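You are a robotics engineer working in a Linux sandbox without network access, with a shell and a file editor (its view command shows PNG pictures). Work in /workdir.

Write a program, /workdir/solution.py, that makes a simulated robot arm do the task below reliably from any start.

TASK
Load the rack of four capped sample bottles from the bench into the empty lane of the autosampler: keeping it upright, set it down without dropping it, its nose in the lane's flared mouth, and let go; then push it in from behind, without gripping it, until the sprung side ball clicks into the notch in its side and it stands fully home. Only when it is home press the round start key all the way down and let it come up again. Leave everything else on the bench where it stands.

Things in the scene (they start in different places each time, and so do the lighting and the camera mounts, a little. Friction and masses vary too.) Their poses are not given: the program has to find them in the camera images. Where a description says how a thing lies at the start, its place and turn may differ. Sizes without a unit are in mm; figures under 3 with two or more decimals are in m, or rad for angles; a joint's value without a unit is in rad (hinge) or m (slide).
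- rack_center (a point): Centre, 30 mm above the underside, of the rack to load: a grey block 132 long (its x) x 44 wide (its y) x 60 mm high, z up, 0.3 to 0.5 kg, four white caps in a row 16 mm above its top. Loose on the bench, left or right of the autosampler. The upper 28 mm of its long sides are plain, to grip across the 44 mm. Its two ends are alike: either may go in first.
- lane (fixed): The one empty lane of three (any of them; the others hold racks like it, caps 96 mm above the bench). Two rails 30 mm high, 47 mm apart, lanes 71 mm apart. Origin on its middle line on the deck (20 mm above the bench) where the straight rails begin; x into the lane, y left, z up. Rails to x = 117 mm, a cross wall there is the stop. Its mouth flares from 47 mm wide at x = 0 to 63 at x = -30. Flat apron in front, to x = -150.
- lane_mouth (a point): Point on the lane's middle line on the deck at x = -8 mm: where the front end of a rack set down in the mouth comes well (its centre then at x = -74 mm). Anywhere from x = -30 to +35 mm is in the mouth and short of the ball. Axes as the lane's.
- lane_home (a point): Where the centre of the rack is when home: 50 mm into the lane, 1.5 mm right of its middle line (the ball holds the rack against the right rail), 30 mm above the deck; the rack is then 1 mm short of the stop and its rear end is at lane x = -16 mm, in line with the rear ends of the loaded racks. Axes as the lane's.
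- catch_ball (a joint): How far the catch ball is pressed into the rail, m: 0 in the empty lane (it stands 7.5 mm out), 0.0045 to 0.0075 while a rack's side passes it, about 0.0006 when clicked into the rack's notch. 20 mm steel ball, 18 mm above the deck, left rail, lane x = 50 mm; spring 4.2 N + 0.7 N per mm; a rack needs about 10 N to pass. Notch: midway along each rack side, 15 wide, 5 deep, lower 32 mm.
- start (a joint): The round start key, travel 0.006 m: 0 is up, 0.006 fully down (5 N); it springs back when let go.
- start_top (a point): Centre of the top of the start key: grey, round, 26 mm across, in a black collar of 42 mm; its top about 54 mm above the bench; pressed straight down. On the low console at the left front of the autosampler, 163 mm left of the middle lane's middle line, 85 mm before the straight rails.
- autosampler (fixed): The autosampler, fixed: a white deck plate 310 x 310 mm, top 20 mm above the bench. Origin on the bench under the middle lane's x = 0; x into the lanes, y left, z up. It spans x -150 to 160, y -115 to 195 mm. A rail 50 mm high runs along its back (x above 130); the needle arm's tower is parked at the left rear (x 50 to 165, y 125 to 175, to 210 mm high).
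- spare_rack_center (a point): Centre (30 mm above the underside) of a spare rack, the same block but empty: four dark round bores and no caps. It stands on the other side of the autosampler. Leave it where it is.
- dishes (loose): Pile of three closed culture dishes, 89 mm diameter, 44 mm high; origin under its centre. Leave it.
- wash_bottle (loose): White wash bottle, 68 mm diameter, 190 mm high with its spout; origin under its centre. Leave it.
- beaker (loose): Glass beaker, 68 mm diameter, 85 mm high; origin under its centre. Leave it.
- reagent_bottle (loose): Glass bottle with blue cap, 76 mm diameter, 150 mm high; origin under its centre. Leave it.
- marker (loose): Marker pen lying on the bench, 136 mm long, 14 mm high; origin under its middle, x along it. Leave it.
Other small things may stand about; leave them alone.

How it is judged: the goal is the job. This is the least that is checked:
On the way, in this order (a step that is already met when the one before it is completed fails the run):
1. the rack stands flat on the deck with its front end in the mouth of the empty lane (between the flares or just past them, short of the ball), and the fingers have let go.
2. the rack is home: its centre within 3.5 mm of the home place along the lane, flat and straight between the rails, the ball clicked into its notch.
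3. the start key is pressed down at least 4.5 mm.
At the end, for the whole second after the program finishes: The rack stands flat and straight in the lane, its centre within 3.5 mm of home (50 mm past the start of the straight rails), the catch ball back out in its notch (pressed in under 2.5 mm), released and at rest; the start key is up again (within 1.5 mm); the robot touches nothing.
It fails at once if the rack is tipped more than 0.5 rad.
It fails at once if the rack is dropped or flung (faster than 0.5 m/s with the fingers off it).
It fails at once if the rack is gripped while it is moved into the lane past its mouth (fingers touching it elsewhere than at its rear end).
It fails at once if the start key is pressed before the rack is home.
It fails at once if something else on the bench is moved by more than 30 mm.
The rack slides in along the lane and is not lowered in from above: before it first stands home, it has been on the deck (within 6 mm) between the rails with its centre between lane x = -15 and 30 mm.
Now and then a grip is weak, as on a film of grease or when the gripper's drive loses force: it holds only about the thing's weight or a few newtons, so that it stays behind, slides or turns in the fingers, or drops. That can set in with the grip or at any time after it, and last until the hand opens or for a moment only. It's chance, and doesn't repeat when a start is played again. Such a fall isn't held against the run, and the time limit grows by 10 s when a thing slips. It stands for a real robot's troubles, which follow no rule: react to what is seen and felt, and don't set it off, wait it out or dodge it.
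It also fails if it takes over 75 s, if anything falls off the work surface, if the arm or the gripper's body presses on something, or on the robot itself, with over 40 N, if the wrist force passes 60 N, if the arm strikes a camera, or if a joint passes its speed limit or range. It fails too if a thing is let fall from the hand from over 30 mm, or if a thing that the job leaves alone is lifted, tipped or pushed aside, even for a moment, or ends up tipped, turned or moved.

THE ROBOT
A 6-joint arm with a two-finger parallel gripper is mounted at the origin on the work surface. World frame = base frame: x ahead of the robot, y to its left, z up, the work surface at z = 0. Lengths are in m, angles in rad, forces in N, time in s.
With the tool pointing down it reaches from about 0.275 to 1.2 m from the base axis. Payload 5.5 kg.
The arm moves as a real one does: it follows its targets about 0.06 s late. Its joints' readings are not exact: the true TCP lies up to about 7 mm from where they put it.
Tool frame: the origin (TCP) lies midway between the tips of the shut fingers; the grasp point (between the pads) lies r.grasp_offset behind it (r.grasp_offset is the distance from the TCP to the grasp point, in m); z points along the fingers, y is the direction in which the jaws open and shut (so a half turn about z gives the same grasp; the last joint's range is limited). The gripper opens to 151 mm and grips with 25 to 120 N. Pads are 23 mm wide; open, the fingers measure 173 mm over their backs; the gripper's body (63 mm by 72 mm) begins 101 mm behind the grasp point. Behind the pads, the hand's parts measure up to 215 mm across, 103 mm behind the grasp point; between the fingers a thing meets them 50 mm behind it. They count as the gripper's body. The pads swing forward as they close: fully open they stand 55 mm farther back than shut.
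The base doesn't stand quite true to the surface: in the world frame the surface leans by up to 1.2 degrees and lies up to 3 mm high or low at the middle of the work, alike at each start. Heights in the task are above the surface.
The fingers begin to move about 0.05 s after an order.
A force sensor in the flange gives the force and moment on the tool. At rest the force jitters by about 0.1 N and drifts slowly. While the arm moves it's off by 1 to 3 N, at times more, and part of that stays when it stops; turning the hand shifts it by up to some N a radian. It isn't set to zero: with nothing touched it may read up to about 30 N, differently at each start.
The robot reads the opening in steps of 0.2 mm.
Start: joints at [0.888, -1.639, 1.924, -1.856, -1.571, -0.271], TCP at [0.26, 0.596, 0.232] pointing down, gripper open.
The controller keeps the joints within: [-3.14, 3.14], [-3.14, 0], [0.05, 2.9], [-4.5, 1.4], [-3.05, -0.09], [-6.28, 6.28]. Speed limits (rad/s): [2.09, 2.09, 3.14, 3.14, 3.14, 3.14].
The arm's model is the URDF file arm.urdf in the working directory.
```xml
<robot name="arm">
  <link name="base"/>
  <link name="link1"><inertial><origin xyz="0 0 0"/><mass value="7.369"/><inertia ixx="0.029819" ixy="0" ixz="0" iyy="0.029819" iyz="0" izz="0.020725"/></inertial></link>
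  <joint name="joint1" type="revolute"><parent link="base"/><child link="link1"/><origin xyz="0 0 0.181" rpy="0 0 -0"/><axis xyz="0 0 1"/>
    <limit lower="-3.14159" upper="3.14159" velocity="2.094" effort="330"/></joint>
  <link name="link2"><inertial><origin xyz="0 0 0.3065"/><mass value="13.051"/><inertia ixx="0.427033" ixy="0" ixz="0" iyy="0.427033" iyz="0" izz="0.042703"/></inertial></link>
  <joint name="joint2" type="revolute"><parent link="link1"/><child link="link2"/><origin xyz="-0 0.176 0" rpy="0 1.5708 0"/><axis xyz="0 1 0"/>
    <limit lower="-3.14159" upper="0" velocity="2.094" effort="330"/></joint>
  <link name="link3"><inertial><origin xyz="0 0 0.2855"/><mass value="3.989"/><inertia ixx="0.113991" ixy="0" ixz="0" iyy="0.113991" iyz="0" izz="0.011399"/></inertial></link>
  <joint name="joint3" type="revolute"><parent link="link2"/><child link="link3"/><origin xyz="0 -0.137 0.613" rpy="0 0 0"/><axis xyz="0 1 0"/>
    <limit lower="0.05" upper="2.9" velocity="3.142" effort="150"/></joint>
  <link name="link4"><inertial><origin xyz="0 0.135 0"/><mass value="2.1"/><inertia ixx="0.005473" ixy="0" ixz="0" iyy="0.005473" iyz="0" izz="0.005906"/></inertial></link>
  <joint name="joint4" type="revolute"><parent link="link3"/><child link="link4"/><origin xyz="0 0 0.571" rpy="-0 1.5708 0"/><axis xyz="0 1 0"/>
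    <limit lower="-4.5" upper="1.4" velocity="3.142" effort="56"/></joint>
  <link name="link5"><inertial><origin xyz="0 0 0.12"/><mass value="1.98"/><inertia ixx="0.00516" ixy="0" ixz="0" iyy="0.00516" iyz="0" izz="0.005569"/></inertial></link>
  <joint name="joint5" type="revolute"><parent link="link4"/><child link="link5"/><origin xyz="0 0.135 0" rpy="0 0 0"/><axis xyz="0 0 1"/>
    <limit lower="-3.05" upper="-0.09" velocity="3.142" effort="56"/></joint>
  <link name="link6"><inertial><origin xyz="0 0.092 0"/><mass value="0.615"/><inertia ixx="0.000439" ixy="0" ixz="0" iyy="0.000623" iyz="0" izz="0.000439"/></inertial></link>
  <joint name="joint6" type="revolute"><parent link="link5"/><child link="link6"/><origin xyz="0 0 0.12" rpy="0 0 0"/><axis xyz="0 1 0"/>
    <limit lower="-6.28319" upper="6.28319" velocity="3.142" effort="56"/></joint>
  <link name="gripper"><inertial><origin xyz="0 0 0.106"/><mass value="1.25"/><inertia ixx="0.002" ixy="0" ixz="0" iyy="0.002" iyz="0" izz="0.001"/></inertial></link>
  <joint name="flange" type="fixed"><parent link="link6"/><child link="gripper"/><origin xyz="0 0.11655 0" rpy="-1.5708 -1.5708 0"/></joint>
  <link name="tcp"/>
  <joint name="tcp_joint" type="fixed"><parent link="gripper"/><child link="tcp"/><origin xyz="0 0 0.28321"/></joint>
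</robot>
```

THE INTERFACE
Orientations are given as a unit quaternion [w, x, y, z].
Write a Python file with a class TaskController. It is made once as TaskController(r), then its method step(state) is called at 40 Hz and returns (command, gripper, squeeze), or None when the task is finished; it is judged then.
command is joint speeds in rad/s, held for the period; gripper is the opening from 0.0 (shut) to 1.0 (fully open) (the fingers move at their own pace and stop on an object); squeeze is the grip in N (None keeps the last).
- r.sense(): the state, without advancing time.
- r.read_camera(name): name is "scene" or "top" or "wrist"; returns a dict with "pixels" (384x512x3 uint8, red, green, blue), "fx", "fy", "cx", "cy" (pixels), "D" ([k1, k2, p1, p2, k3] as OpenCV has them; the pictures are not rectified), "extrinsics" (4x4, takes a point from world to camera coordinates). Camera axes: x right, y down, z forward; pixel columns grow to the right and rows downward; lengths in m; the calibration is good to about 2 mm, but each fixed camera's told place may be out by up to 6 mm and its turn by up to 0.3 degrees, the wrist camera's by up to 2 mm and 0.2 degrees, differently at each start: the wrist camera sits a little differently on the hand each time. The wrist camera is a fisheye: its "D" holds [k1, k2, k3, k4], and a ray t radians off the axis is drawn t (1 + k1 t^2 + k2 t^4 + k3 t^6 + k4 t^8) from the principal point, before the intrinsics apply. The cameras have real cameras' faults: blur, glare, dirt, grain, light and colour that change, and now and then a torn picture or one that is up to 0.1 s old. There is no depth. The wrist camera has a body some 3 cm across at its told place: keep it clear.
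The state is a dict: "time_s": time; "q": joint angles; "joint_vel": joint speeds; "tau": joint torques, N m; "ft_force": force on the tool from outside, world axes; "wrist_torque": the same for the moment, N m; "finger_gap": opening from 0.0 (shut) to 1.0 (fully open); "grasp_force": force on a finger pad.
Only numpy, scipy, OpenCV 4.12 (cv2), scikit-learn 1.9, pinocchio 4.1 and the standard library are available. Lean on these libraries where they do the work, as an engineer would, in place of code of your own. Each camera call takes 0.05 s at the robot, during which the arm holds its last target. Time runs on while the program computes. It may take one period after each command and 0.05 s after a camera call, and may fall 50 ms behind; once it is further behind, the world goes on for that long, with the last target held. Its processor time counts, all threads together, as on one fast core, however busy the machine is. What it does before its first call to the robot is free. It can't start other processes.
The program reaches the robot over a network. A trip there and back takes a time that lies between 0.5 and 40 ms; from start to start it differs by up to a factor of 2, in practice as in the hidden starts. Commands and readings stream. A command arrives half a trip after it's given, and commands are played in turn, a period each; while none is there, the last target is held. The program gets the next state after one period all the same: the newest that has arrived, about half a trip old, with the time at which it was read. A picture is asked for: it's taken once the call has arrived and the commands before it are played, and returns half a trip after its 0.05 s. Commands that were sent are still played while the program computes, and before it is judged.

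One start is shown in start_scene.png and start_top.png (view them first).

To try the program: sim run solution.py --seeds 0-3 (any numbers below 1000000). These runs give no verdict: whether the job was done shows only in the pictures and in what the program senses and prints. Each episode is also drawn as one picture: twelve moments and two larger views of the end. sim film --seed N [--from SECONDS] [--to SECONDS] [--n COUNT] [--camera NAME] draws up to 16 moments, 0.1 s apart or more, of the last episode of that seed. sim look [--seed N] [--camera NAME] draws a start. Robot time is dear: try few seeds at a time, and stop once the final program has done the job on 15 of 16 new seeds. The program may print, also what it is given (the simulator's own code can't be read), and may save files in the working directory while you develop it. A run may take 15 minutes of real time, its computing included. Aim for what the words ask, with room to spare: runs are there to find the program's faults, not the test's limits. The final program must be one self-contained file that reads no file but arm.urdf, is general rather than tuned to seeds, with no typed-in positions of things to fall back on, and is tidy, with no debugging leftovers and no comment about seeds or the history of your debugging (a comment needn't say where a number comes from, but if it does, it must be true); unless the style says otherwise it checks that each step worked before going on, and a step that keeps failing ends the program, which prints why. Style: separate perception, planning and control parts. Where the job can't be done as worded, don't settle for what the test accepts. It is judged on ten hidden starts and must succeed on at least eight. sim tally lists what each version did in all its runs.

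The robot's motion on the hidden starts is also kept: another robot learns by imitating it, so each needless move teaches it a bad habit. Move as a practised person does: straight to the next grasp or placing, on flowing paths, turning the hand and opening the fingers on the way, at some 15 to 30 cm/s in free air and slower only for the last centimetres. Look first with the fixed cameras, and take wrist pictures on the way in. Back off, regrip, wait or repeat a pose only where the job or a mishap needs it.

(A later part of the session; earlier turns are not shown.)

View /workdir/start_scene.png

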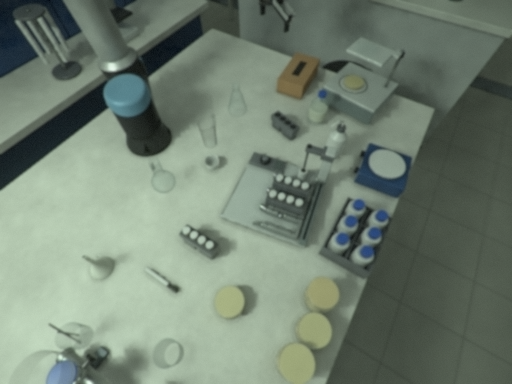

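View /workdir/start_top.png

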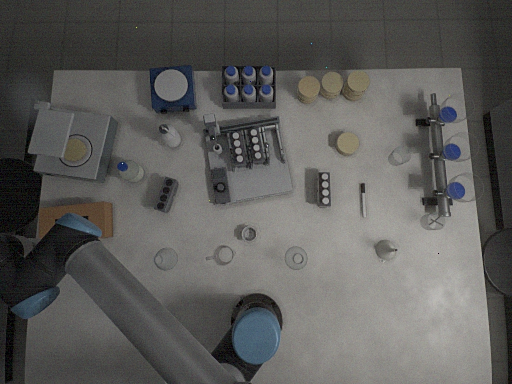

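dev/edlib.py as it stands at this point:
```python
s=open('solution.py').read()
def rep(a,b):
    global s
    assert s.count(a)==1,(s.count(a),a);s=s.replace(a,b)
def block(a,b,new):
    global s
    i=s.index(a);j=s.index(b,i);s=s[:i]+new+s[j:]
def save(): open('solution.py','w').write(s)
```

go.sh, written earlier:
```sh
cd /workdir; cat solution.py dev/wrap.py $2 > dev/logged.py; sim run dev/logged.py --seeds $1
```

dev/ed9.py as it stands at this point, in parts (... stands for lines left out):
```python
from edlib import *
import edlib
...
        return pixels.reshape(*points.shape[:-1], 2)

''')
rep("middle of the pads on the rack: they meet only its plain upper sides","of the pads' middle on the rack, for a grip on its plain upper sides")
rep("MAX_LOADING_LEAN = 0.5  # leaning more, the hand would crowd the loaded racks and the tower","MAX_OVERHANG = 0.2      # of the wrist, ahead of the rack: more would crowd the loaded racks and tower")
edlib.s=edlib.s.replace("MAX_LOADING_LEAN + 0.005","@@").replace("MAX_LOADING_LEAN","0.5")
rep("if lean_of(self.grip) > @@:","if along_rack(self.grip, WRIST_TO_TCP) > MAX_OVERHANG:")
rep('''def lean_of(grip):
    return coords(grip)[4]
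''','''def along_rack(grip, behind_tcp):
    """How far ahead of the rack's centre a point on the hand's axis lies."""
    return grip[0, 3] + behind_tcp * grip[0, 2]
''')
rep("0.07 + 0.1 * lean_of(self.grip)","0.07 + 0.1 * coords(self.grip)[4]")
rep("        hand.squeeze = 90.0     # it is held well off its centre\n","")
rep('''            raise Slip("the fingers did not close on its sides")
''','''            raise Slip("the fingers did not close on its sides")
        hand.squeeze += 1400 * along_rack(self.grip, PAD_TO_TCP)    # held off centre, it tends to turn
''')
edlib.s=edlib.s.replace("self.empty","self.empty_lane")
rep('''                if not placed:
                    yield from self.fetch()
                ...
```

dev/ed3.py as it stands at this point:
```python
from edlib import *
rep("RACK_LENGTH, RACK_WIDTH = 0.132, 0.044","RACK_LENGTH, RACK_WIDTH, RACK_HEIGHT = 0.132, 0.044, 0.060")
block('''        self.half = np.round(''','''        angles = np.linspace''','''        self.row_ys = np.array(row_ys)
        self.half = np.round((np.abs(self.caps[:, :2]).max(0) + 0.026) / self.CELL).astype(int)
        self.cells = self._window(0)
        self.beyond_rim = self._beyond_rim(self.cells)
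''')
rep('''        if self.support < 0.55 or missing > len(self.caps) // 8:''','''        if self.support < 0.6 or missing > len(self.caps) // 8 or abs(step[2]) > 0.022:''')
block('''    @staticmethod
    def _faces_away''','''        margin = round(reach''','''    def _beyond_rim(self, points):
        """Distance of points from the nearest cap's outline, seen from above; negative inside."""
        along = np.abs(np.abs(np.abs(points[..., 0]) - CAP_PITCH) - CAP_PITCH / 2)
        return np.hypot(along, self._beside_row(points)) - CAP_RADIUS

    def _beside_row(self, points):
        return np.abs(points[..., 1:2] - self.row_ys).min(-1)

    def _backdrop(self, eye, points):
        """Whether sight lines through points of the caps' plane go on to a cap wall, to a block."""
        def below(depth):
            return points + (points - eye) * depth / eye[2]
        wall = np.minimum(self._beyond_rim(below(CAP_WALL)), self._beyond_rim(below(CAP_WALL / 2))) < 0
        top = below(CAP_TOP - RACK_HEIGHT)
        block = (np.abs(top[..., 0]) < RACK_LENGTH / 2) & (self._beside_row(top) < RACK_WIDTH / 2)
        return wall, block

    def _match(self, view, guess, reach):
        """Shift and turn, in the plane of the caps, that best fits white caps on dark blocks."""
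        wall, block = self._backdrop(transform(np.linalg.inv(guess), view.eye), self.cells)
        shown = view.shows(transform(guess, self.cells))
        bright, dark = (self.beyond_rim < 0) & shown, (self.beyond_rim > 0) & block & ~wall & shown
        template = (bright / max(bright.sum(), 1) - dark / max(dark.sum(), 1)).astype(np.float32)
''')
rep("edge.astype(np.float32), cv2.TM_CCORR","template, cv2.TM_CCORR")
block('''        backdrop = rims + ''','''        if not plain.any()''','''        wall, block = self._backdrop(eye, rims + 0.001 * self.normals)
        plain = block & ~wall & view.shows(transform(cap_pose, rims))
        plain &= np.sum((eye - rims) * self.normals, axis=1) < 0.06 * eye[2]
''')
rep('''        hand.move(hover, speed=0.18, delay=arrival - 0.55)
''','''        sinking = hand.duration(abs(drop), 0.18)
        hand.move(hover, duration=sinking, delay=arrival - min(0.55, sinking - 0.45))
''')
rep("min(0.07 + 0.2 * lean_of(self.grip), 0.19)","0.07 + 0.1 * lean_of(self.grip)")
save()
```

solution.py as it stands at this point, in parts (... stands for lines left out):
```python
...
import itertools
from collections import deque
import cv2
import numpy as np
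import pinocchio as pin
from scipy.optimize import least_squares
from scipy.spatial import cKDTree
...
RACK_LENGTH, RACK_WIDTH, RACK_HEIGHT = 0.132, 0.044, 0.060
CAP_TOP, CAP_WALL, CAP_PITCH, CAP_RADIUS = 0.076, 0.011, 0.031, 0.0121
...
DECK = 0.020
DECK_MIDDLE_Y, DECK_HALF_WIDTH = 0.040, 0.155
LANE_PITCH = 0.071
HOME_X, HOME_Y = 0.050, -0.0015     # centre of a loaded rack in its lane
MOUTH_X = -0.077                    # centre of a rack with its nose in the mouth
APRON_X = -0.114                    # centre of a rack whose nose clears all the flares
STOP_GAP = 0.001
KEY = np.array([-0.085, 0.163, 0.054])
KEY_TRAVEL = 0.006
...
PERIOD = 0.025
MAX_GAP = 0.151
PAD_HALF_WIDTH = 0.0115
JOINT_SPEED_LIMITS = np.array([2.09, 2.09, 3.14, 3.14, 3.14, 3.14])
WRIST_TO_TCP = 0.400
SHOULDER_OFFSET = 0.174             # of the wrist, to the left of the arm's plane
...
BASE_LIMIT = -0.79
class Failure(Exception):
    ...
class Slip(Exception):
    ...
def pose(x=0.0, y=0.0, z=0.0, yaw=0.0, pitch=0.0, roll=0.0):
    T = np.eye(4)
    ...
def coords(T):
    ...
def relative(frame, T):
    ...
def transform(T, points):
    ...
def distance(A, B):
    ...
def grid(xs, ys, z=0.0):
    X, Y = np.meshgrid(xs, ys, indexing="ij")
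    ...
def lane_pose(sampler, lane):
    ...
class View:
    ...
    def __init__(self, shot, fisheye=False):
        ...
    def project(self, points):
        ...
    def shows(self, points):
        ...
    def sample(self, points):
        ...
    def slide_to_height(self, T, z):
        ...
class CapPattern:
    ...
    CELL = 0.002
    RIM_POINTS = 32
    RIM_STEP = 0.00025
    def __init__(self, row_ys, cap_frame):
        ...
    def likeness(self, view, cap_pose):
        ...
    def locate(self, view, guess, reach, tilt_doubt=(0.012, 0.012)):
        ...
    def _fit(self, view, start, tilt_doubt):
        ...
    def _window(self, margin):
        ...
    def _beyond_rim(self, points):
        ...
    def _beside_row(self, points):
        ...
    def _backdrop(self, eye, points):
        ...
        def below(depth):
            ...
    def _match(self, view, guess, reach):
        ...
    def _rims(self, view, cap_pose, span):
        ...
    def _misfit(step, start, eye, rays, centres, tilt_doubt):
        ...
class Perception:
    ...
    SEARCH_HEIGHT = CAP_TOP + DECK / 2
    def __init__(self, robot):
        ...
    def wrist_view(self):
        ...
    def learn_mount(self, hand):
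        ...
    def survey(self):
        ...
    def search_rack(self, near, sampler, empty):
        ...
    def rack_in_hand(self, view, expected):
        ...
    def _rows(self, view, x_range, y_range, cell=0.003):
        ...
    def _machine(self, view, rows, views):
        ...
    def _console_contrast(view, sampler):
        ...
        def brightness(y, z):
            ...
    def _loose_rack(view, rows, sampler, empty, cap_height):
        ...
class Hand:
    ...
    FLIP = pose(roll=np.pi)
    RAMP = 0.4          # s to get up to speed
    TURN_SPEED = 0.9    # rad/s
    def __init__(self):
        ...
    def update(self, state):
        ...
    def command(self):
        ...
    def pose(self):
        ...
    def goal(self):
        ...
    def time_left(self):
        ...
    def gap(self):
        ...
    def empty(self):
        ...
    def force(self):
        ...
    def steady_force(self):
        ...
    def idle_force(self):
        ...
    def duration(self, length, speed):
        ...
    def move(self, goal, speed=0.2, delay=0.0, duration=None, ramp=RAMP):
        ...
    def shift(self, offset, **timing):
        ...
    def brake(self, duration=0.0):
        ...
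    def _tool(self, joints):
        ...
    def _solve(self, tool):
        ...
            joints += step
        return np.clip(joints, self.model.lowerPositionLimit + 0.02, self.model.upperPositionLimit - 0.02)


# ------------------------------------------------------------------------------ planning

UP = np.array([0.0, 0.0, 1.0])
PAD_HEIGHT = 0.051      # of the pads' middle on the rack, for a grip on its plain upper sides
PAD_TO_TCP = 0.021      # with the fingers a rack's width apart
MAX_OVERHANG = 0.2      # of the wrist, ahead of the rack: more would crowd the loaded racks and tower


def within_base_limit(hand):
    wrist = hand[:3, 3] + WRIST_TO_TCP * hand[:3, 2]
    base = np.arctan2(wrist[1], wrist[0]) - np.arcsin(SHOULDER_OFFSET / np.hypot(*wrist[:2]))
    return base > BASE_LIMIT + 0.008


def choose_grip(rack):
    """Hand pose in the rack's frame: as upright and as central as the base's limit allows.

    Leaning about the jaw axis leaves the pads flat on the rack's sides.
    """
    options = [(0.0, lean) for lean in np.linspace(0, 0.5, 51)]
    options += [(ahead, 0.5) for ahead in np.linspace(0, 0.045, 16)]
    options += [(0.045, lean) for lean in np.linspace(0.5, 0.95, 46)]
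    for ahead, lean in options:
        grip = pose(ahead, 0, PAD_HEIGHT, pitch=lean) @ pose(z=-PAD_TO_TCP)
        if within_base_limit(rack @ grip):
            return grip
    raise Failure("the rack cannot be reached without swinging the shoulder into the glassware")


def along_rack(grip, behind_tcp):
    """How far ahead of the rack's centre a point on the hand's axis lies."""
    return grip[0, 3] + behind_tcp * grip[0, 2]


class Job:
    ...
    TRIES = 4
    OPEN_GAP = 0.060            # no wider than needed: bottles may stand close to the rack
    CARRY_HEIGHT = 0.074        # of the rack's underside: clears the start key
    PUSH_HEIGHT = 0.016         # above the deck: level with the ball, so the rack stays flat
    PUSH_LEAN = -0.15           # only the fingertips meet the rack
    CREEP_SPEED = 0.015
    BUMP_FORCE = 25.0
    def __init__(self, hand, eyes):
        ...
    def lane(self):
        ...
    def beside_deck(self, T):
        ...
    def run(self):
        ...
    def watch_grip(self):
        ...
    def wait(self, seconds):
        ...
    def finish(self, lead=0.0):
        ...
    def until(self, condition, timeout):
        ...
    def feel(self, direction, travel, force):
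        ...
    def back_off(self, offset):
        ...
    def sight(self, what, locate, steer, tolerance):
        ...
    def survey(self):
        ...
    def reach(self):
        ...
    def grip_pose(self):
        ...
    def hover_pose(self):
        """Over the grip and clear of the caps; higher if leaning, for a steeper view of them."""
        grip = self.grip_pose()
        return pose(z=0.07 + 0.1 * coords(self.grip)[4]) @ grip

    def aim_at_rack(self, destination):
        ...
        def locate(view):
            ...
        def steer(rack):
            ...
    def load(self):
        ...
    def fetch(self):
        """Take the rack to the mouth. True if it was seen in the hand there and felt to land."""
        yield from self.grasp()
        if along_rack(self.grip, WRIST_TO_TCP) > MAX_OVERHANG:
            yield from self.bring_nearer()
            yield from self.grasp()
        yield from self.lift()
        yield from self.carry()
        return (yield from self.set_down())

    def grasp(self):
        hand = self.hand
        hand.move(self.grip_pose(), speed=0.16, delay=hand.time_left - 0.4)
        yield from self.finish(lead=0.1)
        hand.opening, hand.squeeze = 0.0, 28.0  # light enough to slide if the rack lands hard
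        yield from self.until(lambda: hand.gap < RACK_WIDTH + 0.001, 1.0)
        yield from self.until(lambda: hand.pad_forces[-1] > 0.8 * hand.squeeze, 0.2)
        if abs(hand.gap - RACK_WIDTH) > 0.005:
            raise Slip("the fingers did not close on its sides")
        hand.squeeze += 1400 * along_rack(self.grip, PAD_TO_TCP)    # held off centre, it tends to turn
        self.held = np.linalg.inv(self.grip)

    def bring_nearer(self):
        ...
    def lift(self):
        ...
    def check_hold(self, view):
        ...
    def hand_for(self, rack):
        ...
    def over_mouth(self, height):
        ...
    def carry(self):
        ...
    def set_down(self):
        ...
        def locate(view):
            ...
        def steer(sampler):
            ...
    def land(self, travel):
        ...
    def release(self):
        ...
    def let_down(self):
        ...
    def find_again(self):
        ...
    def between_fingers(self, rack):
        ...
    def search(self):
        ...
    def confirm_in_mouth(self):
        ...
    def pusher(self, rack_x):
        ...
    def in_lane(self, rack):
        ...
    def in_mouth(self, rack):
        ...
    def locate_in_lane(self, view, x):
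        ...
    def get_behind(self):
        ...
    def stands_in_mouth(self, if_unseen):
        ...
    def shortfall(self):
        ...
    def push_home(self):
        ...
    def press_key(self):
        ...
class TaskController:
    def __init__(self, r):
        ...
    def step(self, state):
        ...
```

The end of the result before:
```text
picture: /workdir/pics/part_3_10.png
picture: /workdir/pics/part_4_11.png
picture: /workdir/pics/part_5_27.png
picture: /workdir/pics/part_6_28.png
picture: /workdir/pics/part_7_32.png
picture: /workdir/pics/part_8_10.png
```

```bash
cd /workdir; python3 -c "
import cv2,numpy as np,glob
rows=[]
for f in ['3_10','4_11','5_27','6_28','7_32']:
    im=cv2.imread(f'pics/part_{f}.png');print(im.shape);w=im.shape[1]//(2 if im.shape[1]<1.0*im.shape[0]*3 else 3);a,b=im[:,:w],im[:,w:2*w]
    d=np.clip(128+3*(b.astype(int)-a),0,255).astype(np.uint8);h=a.shape[0]
    rows.append(cv2.resize(np.hstack([x[h//6:h*2//3] for x in (a,b,d)]),(2000,2000*(h//2)//(3*w)),interpolation=cv2.INTER_CUBIC))
cv2.imwrite('pics/o.png',np.vstack(rows))"
```

View /workdir/pics/o.png

View /workdir/pics/part_8_10.png

```text
(450, 1200, 3)
(450, 1200, 3)
(450, 1200, 3)
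(450, 1200, 3)
(450, 1200, 3)
```

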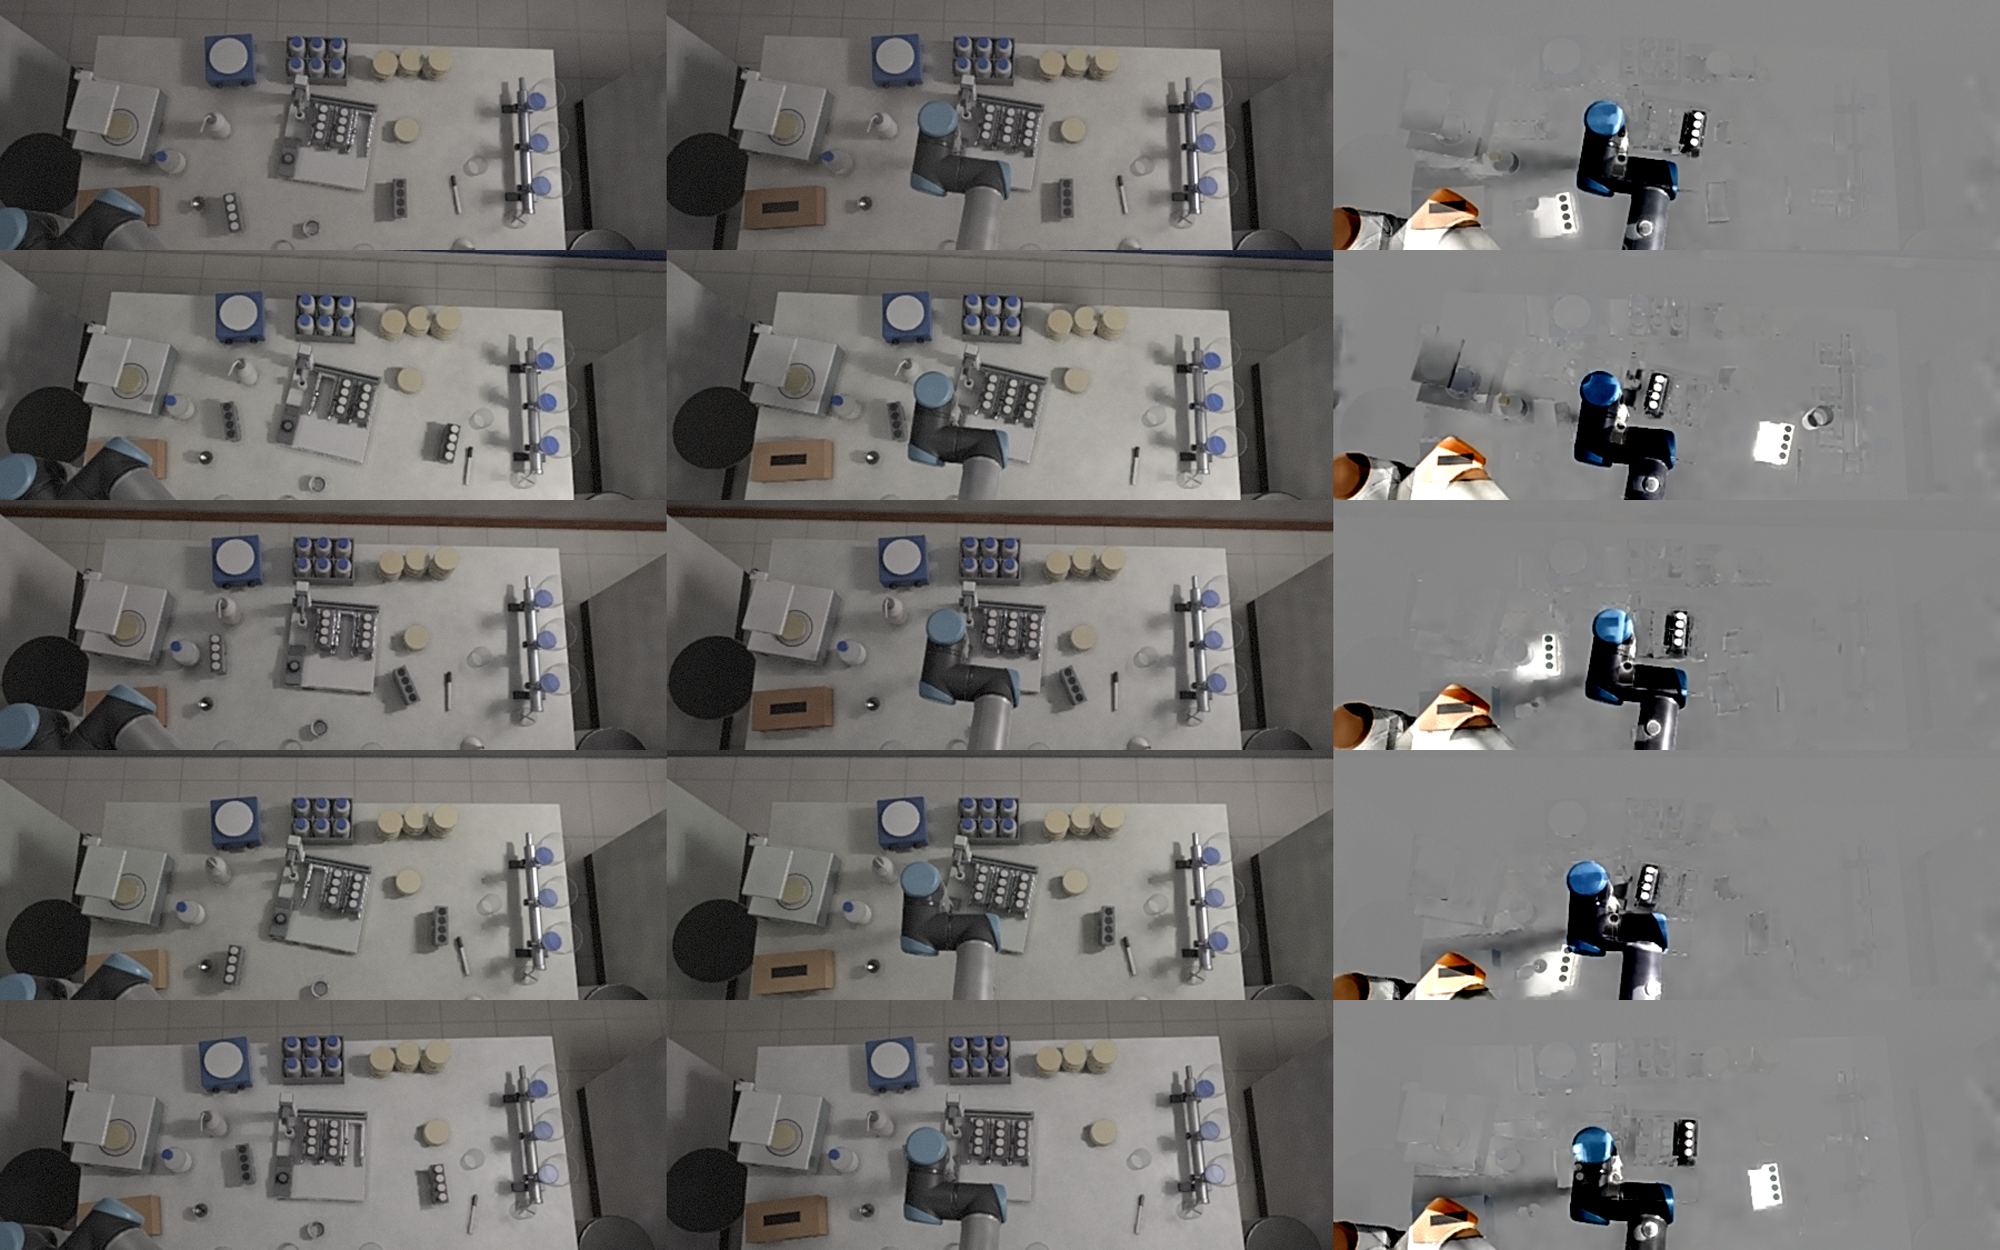

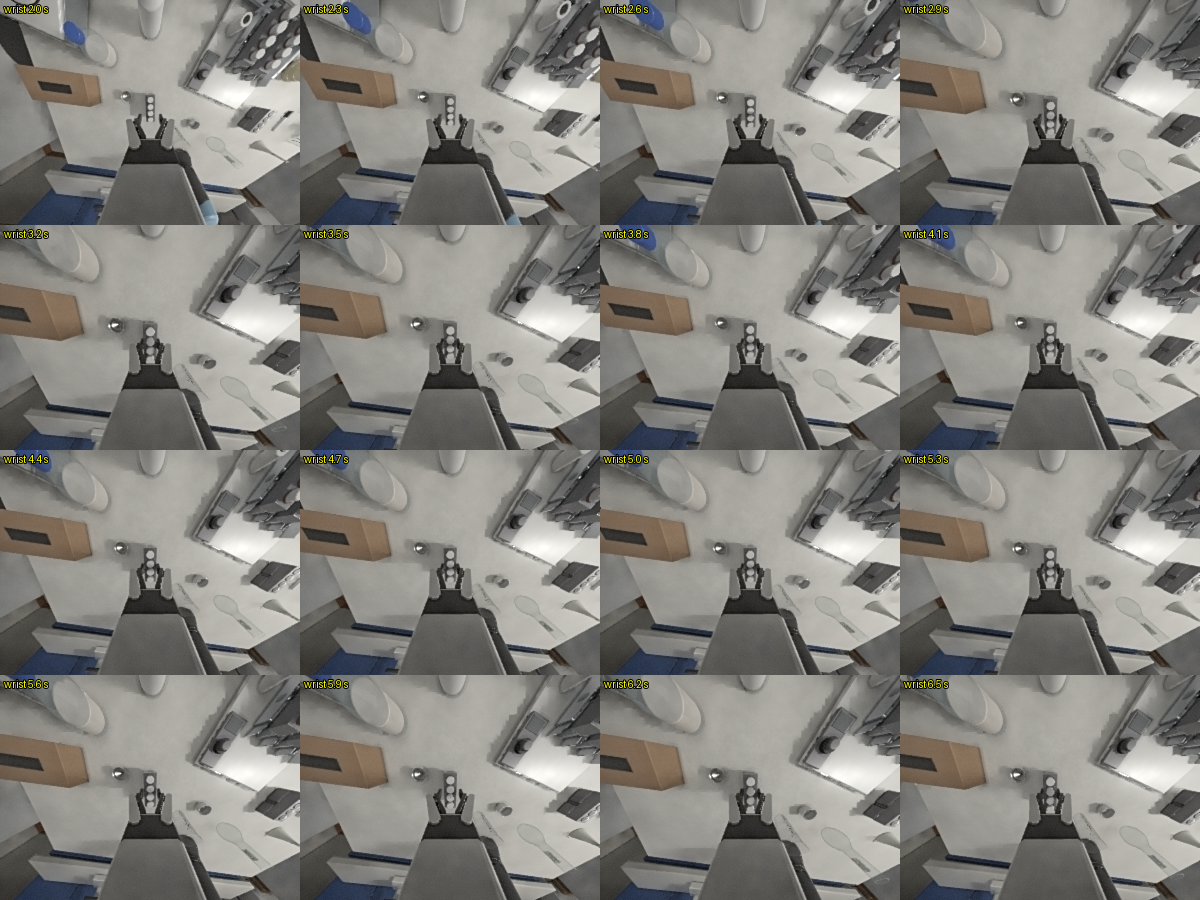

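```bash
cd /workdir; sh dev/go.sh 10,11 | tee dev/out.txt; for n in $(grep -o 'log [0-9]*' dev/out.txt | cut -c5-); do echo; python3 dev/an.py $n | head -24 | cut -c1-130; done; sim film --seed 11 --from 4.2 --to 6.7 --n 12 --camera wrist
```

```text
seed 10: ran (15.53 s, 0.06 s of it while the program computed)
  peaks (forces smoothed over 0.04 s; joint_speed as a share of its limit): {'wrist_N': 27.3, 'joint_speed': 0.36}
  printed:
    done: the rack is home and the start key has been pressed
    log 221081 lane -1
seed 11: ran (21.47 s)
  peaks (forces smoothed over 0.04 s; joint_speed as a share of its limit): {'wrist_N': 29.43, 'joint_speed': 0.47}
  printed:
    done: the rack is home and the start key has been pressed
    log 749315 lane 1
seed 10 drawn, picture: /workdir/pics/film_68_10.png
seed 11 drawn, picture: /workdir/pics/film_68_11.png
2 run

0 0.00 reach/finish/wait [-430.4  669.2  220.3   74.7    0.8    1.2] gap 151.1
64 1.82 reach/aim_at_rack/sight/wait [-295.3  381.2  151.    21.4    1.4    0.1] gap 60.1
      fit 3 4 [-299.   379.5  -22.1   22.4    1.3    0.1] [   0.2   -0.4 -173.1    1.    -0.1   -0. ] 0.00 0.070
71 2.04 load/fetch/grasp/finish/wait [-295.7  381.1  116.8   21.7    1.3    0.1] gap 60.1
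      fit 4 4 [-298.3  379.6  -19.4   22.4    1.     0.1] [   0.    -0.5 -136.2    0.7   -0.3   -0. ] 0.00 0.052
100 2.83 load/fetch/grasp/until [-298.1  379.6   13.    22.4    1.1    0.1] gap 60.1
107 3.00 load/fetch/lift/wait [-297.8  379.7   10.6   22.4    1.     0.1] gap 43.2
122 3.38 load/fetch/carry/finish/wait [-298.   379.6   33.7   22.4    1.1    0.1] gap 43.2
      fit 5 4 [-296.2  381.1    4.    22.5   -0.4    0.1] [  2.8   0.6 -29.7   0.   -1.5   0. ] 0.00 0.052
224 5.97 load/fetch/set_down/sight/wait [-86.    2.4  76.2  -0.3   2.9  -0.4] gap 43.1
      fit 6 4 [-86.4   2.8  44.   -0.4   2.1  -0.4] [  1.2   0.7 -32.1  -0.   -0.8   0. ] 0.00 0.036
      fit 6 8 [  4.   68.2 -20.1  -0.   -1.1  -1. ] None 0.00 0.060
231 6.20 load/fetch/set_down/land/feel [-76.5   1.3  72.5  -0.2   2.1  -0.6] gap 43.1
      fit 7 4 [-76.5   1.6  39.7  -0.2   1.2  -0.6] [  1.2   0.6 -32.7   0.   -0.9   0. ] 0.00 0.040
      fit 7 8 [  1.4  70.6 -20.5   0.1  -0.5  -0.1] None 0.00 0.044
258 6.92 load/fetch/set_down/land/release/until [-77.1  -1.   36.3   0.1   0.4  -0. ] gap 43.1
263 7.05 load/get_behind/finish/wait [-76.8  -1.1  36.1   0.1   0.4  -0.1] gap 53.5
295 7.85 load/get_behind/wait [-166.8   -1.2   38.2    0.1   -9.    -0.1] gap 60.1
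300 7.97 push_home/finish/wait [-167.8   -1.4   37.9    0.1   -9.1   -0.1] gap 49.7
      fit 8 4 [-77.4   0.7   1.2   0.1   0.7  -0.1] [ 83.5   1.9 -50.4   0.    9.8   0. ] 0.00 0.032
310 8.28 push_home/feel [-168.    -1.5   23.2    0.1   -9.1   -0.1] gap 0.9
406 10.68 push_home/back_off [-25.7  -1.2  15.1   0.1  -9.   -0.1] gap 0.0
414 10.88 press_key/finish/wait [-28.4  -1.3  15.4   0.1  -9.1  -0.1] gap 0.0
      fit 9 8 [ -0.  71. -20.   0.  -0.  -0.] None 0.00 0.048

0 0.00 reach/finish/wait [-406.3  496.   227.3   77.4   -0.1    1.2] gap 151.1
163 4.23 reach/aim_at_rack/sight/wait [  17.  -455.7  203.5   -0.3   36.     0.4] gap 60.1
      fit 3 4 [ -19.8 -461.5  -26.4   -1.3    0.9    0.4] [ 104.7   -7.2 -206.9   -0.8  -35.1    0.5] 0.00 0.060
      fit 4 4 [ -20.3 -459.3  -20.8   -1.1    1.1    0.4] [  89.2   -2.  -180.4   -0.2  -35.9    0.2] 0.00 0.040
177 4.69 load/fetch/grasp/finish/wait [  15.3 -461.6  151.9   -0.8   38.1    0.5] gap 60.1
      fit 5 4 [ -23.4 -459.2  -23.3   -1.2    1.     0.3] [  77.     0.3 -161.5   -0.1  -37.    -0. ] 0.00 0.040
223 5.90 load/fetch/grasp/until [   9.1 -459.9   12.9   -0.9   38.9    0.5] gap 60.1
230 6.08 load/fetch/bring_nearer/finish/wait [   9.2 -460.    10.4   -0.9   38.9    0.5] gap 43.4
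301 7.85 load/fetch/bring_nearer/land/feel [ -76.5 -250.8   39.3    0.8   38.9    0.5] gap 42.0
337 8.75 load/fetch/bring_nearer/land/release/until [ -77.2 -250.5   11.6    0.7   38.9    0.5] gap 42.0
342 8.88 load/fetch/bring_nearer/finish/wait [ -77.1 -250.6   11.4    0.7   38.9    0.5] gap 52.2
380 9.82 load/fetch/bring_nearer/aim_at_rack/sight/wait [-111.8 -250.6    8.     0.5    7.7    0.4] gap 60.1
      fit 6 4 [-105.2 -251.3  -20.8   -0.1    0.7    0.4] [ 10.4  -1.  -27.6  -0.5  -7.    0.1] 0.00 0.056
387 10.05 load/fetch/grasp/finish/wait [-109.1 -251.2    8.8    0.1    7.2    0.4] gap 60.1
      fit 7 4 [-105.3 -251.3  -20.1   -0.1    0.9    0.4] [  7.   -0.3 -28.4  -0.2  -6.2   0. ] 0.00 0.048
391 10.21 load/fetch/grasp/until [-107.3 -251.5    9.5   -0.1    7.1    0.4] gap 60.1
398 10.38 load/fetch/lift/wait [-107.  -251.6   10.2   -0.1    7.2    0.4] gap 43.2
413 10.76 load/fetch/carry/finish/wait [-107.3 -251.2   33.1   -0.1    7.3    0.4] gap 43.2
      fit 8 4 [-101.5 -252.5    5.6   -0.    -0.6    0.4] [  9.2  -1.5 -26.6   0.1  -7.9  -0. ] 0.00 0.052
482 12.53 load/fetch/set_down/sight/wait [-101.8    1.4   76.5    0.4    9.1    0.4] gap 43.2
      fit 9 4 [-94.6   0.1  49.5   0.5   0.7   0.4] [ 10.4  -1.5 -25.5   0.2  -8.4  -0. ] 0.00 0.056
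      fit 9 8 [  1.8 -66.3 -18.   -0.1   0.3   1.6] None 0.00 0.076
489 12.77 load/fetch/set_down/land/feel [-91.4   1.7  73.6   0.4   9.    0.5] gap 43.2
      fit 10 4 [-84.8   0.4  46.9   0.4   0.5   0.5] [ 10.7  -1.5 -25.3   0.2  -8.5  -0. ] 0.00 0.060
picture: /workdir/pics/part_9_11.png
```

View /workdir/pics/part_9_11.png

```bash
cd /workdir; cat > dev/t8.py <<'E'
import sys;sys.path.insert(0,'.')
from solution import *;import pickle
d=pickle.load(open('data/run749315.pkl','rb'));R=[f for f in d['fits'] if f[1]==5][0][4];print(coords(R));rows=[]
for z in(0,.085):
  ims=[]
  for k in(1,2,3,5):
    v=View(d['shots'][k][2],k>2);im=v.sample(transform(R,grid(np.arange(.3,-.1,-.0008),np.arange(.1,-.26,-.0008),z)));lo,hi=np.percentile(im,[15,99.5])
    im=cv2.cvtColor(np.clip((im-lo)/(hi-lo+1)*255,0,255).astype(np.uint8),8)
    for x in range(-100,301,50): cv2.line(im,(0,int((300-x)/.8)),(450,int((300-x)/.8)),(0,0,255) if x else (255,0,0))
    for y in range(-250,101,50): cv2.line(im,(int((100-y)/.8),0),(int((100-y)/.8),500),(0,0,255) if y else (255,0,0))
    ims.append(im)
  rows.append(np.hstack(ims))
cv2.imwrite('pics/o.png',np.vstack(rows))
E
python3 dev/t8.py
```

View /workdir/pics/o.png

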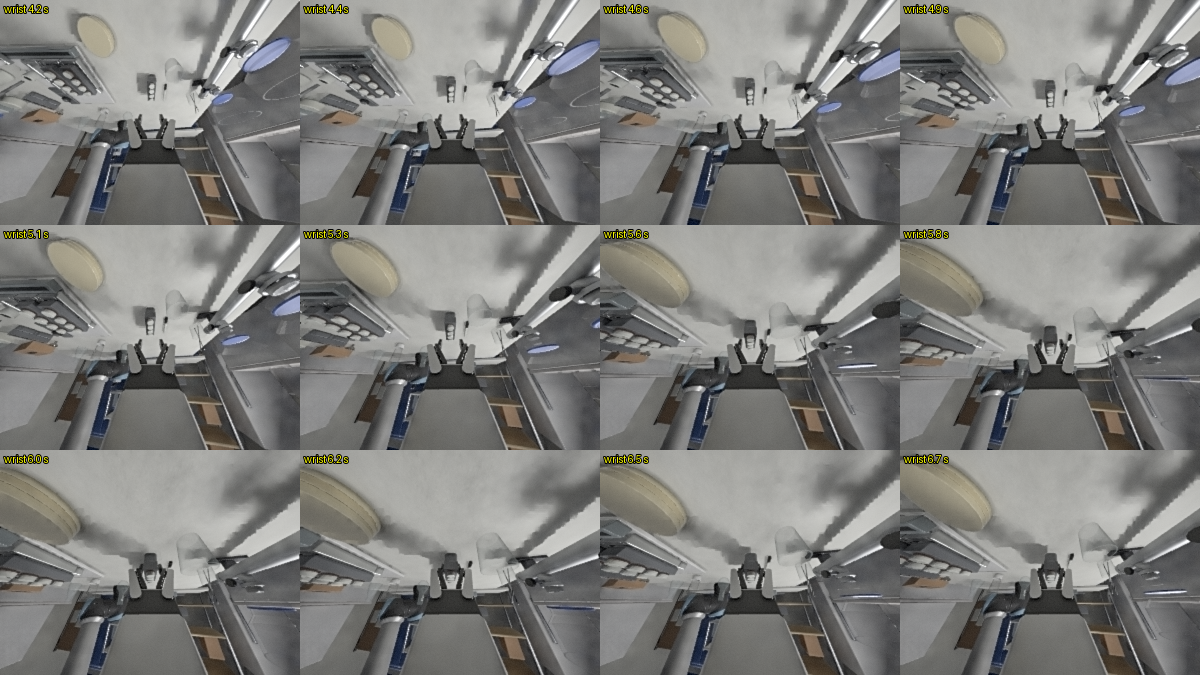

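```text
[ 4.57820372e-01 -4.17490015e-01 -4.95074851e-03 -2.13091818e-01
 -1.30929711e-03  6.91327396e-05]
```

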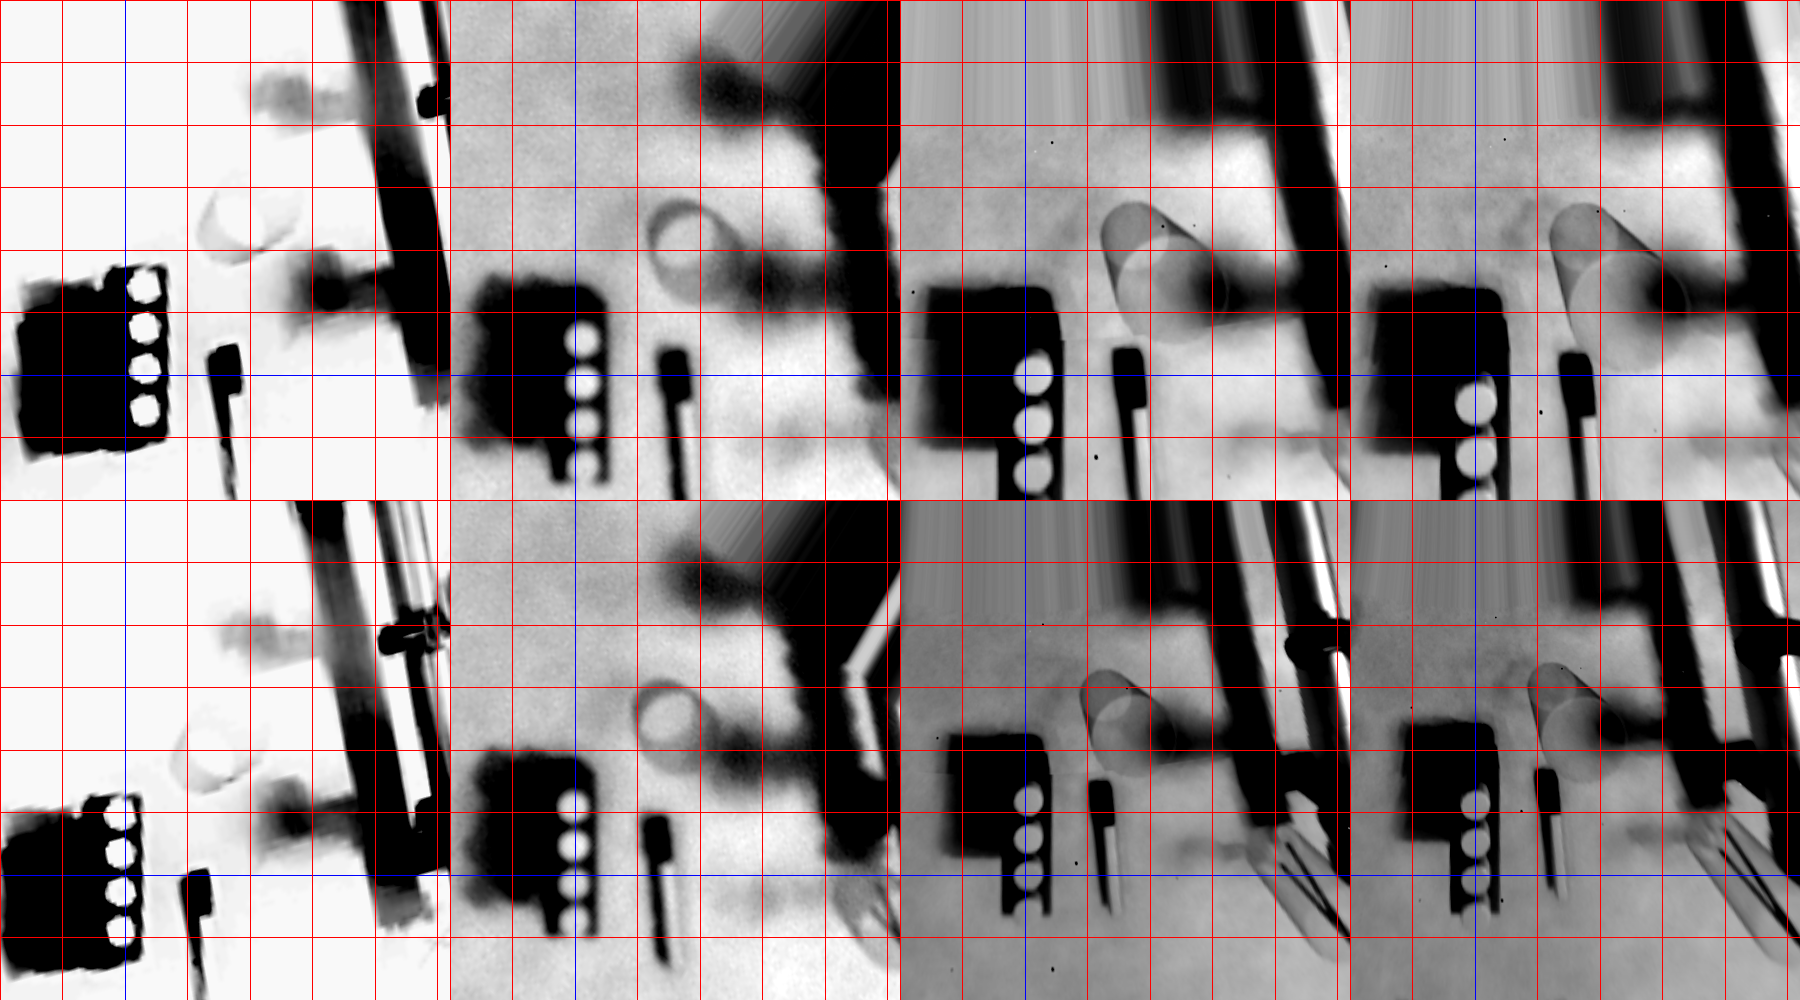

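```bash
cd /workdir; cat > dev/ed10.py <<'E'
from edlib import *
rep("MAX_OVERHANG = 0.2      # of the wrist, ahead of the rack: more would crowd the loaded racks and tower","MAX_LOADING_LEAN = 0.52  # leaning more, the hand would crowd the loaded racks and the tower")
rep("PAD_HEIGHT = 0.051      #","PAD_HEIGHT = 0.051       #")
rep("PAD_TO_TCP = 0.021      #","PAD_TO_TCP = 0.021       #")
block('''    Leaning about the jaw axis''','''    for ahead, lean in options''','''    Leaning about the jaw axis leaves the pads flat on the rack's sides. Gripping ahead of the
    centre comes last, as it brings the finger links nearer to whatever stands beyond the rack.
    """
    options = [(0.0, lean) for lean in np.linspace(0, 0.85, 86)]
    options += [(ahead, 0.85) for ahead in np.linspace(0, 0.045, 16)]
    options += [(0.045, lean) for lean in np.linspace(0.85, 0.95, 11)]
''')
block('def along_rack','class Job','''def lean_of(grip):
    return coords(grip)[4]


def ahead_of_centre(grip):
    return transform(grip, UP * PAD_TO_TCP)[0]


''')
rep("if along_rack(self.grip, WRIST_TO_TCP) > MAX_OVERHANG:","if lean_of(self.grip) > MAX_LOADING_LEAN:")
rep("along_rack(self.grip, PAD_TO_TCP)","ahead_of_centre(self.grip)")
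rep("coords(self.grip)[4]","lean_of(self.grip)")
save()
E
PYTHONPATH=dev python3 dev/ed10.py; sh dev/go.sh 11 | tee dev/out.txt; sh dev/go.sh 27,28,32,0 | tee -a dev/out.txt; sim tally | tail -4; python3 dev/an.py 749315 | head -24 | cut -c1-130
```

View /workdir/pics/plot.png

```text
seed 11: ran (21.61 s, 0.06 s of it while the program computed)
  peaks (forces smoothed over 0.04 s; joint_speed as a share of its limit): {'wrist_N': 29.74, 'joint_speed': 0.46}
  printed:
    done: the rack is home and the start key has been pressed
    log 749315 lane 1
seed 11 drawn, picture: /workdir/pics/film_69_11.png
1 run
seed 27: ran (15.47 s)
  peaks (forces smoothed over 0.04 s; joint_speed as a share of its limit): {'wrist_N': 24.83, 'joint_speed': 0.37}
  printed:
    done: the rack is home and the start key has been pressed
    log 686455 lane 0
seed 28: ran (14.21 s)
  peaks (forces smoothed over 0.04 s; joint_speed as a share of its limit): {'wrist_N': 27.41, 'joint_speed': 0.31}
  printed:
    done: the rack is home and the start key has been pressed
    log 772223 lane 1
seed 32: ran (17.96 s, 0.06 s of it while the program computed)
  peaks (forces smoothed over 0.04 s; joint_speed as a share of its limit): {'wrist_N': 28.5, 'joint_speed': 0.52}
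  printed:
    done: the rack is home and the start key has been pressed
    log 128271 lane -1
seed 0: ran (21.3 s, 0.06 s of it while the program computed)
  peaks (forces smoothed over 0.04 s; joint_speed as a share of its limit): {'wrist_N': 27.67, 'joint_speed': 0.41}
  printed:
    done: the rack is home and the start key has been pressed
    log 862241 lane -1
seed 0 drawn, picture: /workdir/pics/film_73_0.png
seed 27 drawn, picture: /workdir/pics/film_73_27.png
seed 28 drawn, picture: /workdir/pics/film_73_28.png
seed 32 drawn, picture: /workdir/pics/film_73_32.png
4 run
version 19, dev/logged.py: 5 runs, on seeds 10-11,27-28,32; peak wrist force 30 N, highest fall 0 mm, largest shift of a thing to be left alone 24 mm
version 20, dev/logged.py: 2 runs, on seeds 10-11; peak wrist force 29 N, highest fall 0 mm, largest shift of a thing to be left alone 16 mm
version 21, dev/logged.py: 5 runs, on seeds 0,11,27-28,32; peak wrist force 30 N, highest fall 0 mm, largest shift of a thing to be left alone 0 mm
The program as it stands hasn't run.
0 0.00 reach/finish/wait [-406.5  496.1  226.9   77.4   -0.1    1.1] gap 151.1
160 4.22 reach/aim_at_rack/sight/wait [ -30.3 -455.   211.8   -0.3   44.6    0.4] gap 60.1
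      fit 3 4 [ -18.8 -459.3  -20.5   -1.3    0.8    0.3] [ 170.8   -5.1 -157.2   -1.   -43.8    0.7] 0.00 0.047
167 4.45 load/fetch/grasp/finish/wait [ -29.9 -457.7  196.3   -0.6   45.7    0.4] gap 60.1
      fit 4 4 [ -20.4 -459.   -21.3   -1.2    1.     0.3] [ 162.4   -2.3 -145.2   -0.3  -44.7    0.3] 0.00 0.060
217 5.75 load/fetch/grasp/until [ -35.  -458.8   17.7   -0.8   46.9    0.5] gap 60.1
224 5.92 load/fetch/bring_nearer/finish/wait [ -34.9 -458.9   15.2   -0.8   46.9    0.5] gap 43.4
295 7.70 load/fetch/bring_nearer/land/feel [-120.6 -251.    44.     0.8   46.9    0.5] gap 43.4
332 8.62 load/fetch/bring_nearer/land/release/until [-121.3 -250.8   15.9    0.8   46.9    0.5] gap 43.4
337 8.75 load/fetch/bring_nearer/finish/wait [-121.3 -250.8   15.7    0.8   46.9    0.5] gap 53.8
382 9.88 load/fetch/bring_nearer/aim_at_rack/sight/wait [-108.9 -250.5    9.5    0.5    7.1    0.3] gap 60.1
      fit 5 4 [-105.  -251.9  -20.3    0.7    0.7    0.4] [  7.5  -1.6 -29.    0.3  -6.3  -0. ] 0.00 0.052
389 10.11 load/fetch/grasp/finish/wait [-107.5 -251.6    9.8    0.7    7.     0.4] gap 60.1
      fit 6 4 [-105.6 -251.7  -20.7    0.6    0.8    0.4] [  5.5  -0.3 -30.   -0.   -6.1  -0. ] 0.00 0.060
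393 10.26 load/fetch/grasp/until [-106.9 -252.1    9.9    0.7    7.1    0.4] gap 60.1
400 10.43 load/fetch/lift/wait [-107.4 -252.     9.5    0.7    7.1    0.4] gap 43.2
415 10.81 load/fetch/carry/finish/wait [-107.7 -251.6   31.9    0.7    7.2    0.4] gap 43.2
      fit 7 4 [-101.  -252.9    6.8    0.7   -0.8    0.4] [  9.9  -1.5 -25.5   0.1  -8.   -0. ] 0.00 0.036
484 12.59 load/fetch/set_down/sight/wait [-99.6   1.6  77.3   0.4   9.1   0.3] gap 43.2
      fit 8 4 [-93.6   0.3  50.7   0.4   1.    0.4] [ 10.1  -1.5 -25.3   0.1  -8.2  -0. ] 0.00 0.036
      fit 8 8 [  1.9 -66.7 -18.1  -0.    0.3   1.5] None 0.00 0.043
491 12.82 load/fetch/set_down/land/feel [-89.3   1.8  74.    0.3   9.    0.5] gap 43.2
      fit 9 4 [-82.7   0.7  47.4   0.4   0.8   0.5] [ 10.4  -1.5 -25.1   0.1  -8.2  -0. ] 0.00 0.040
      fit 9 8 [  0.2 -68.8 -17.9  -0.1   0.4   0.7] None 0.00 0.056
```

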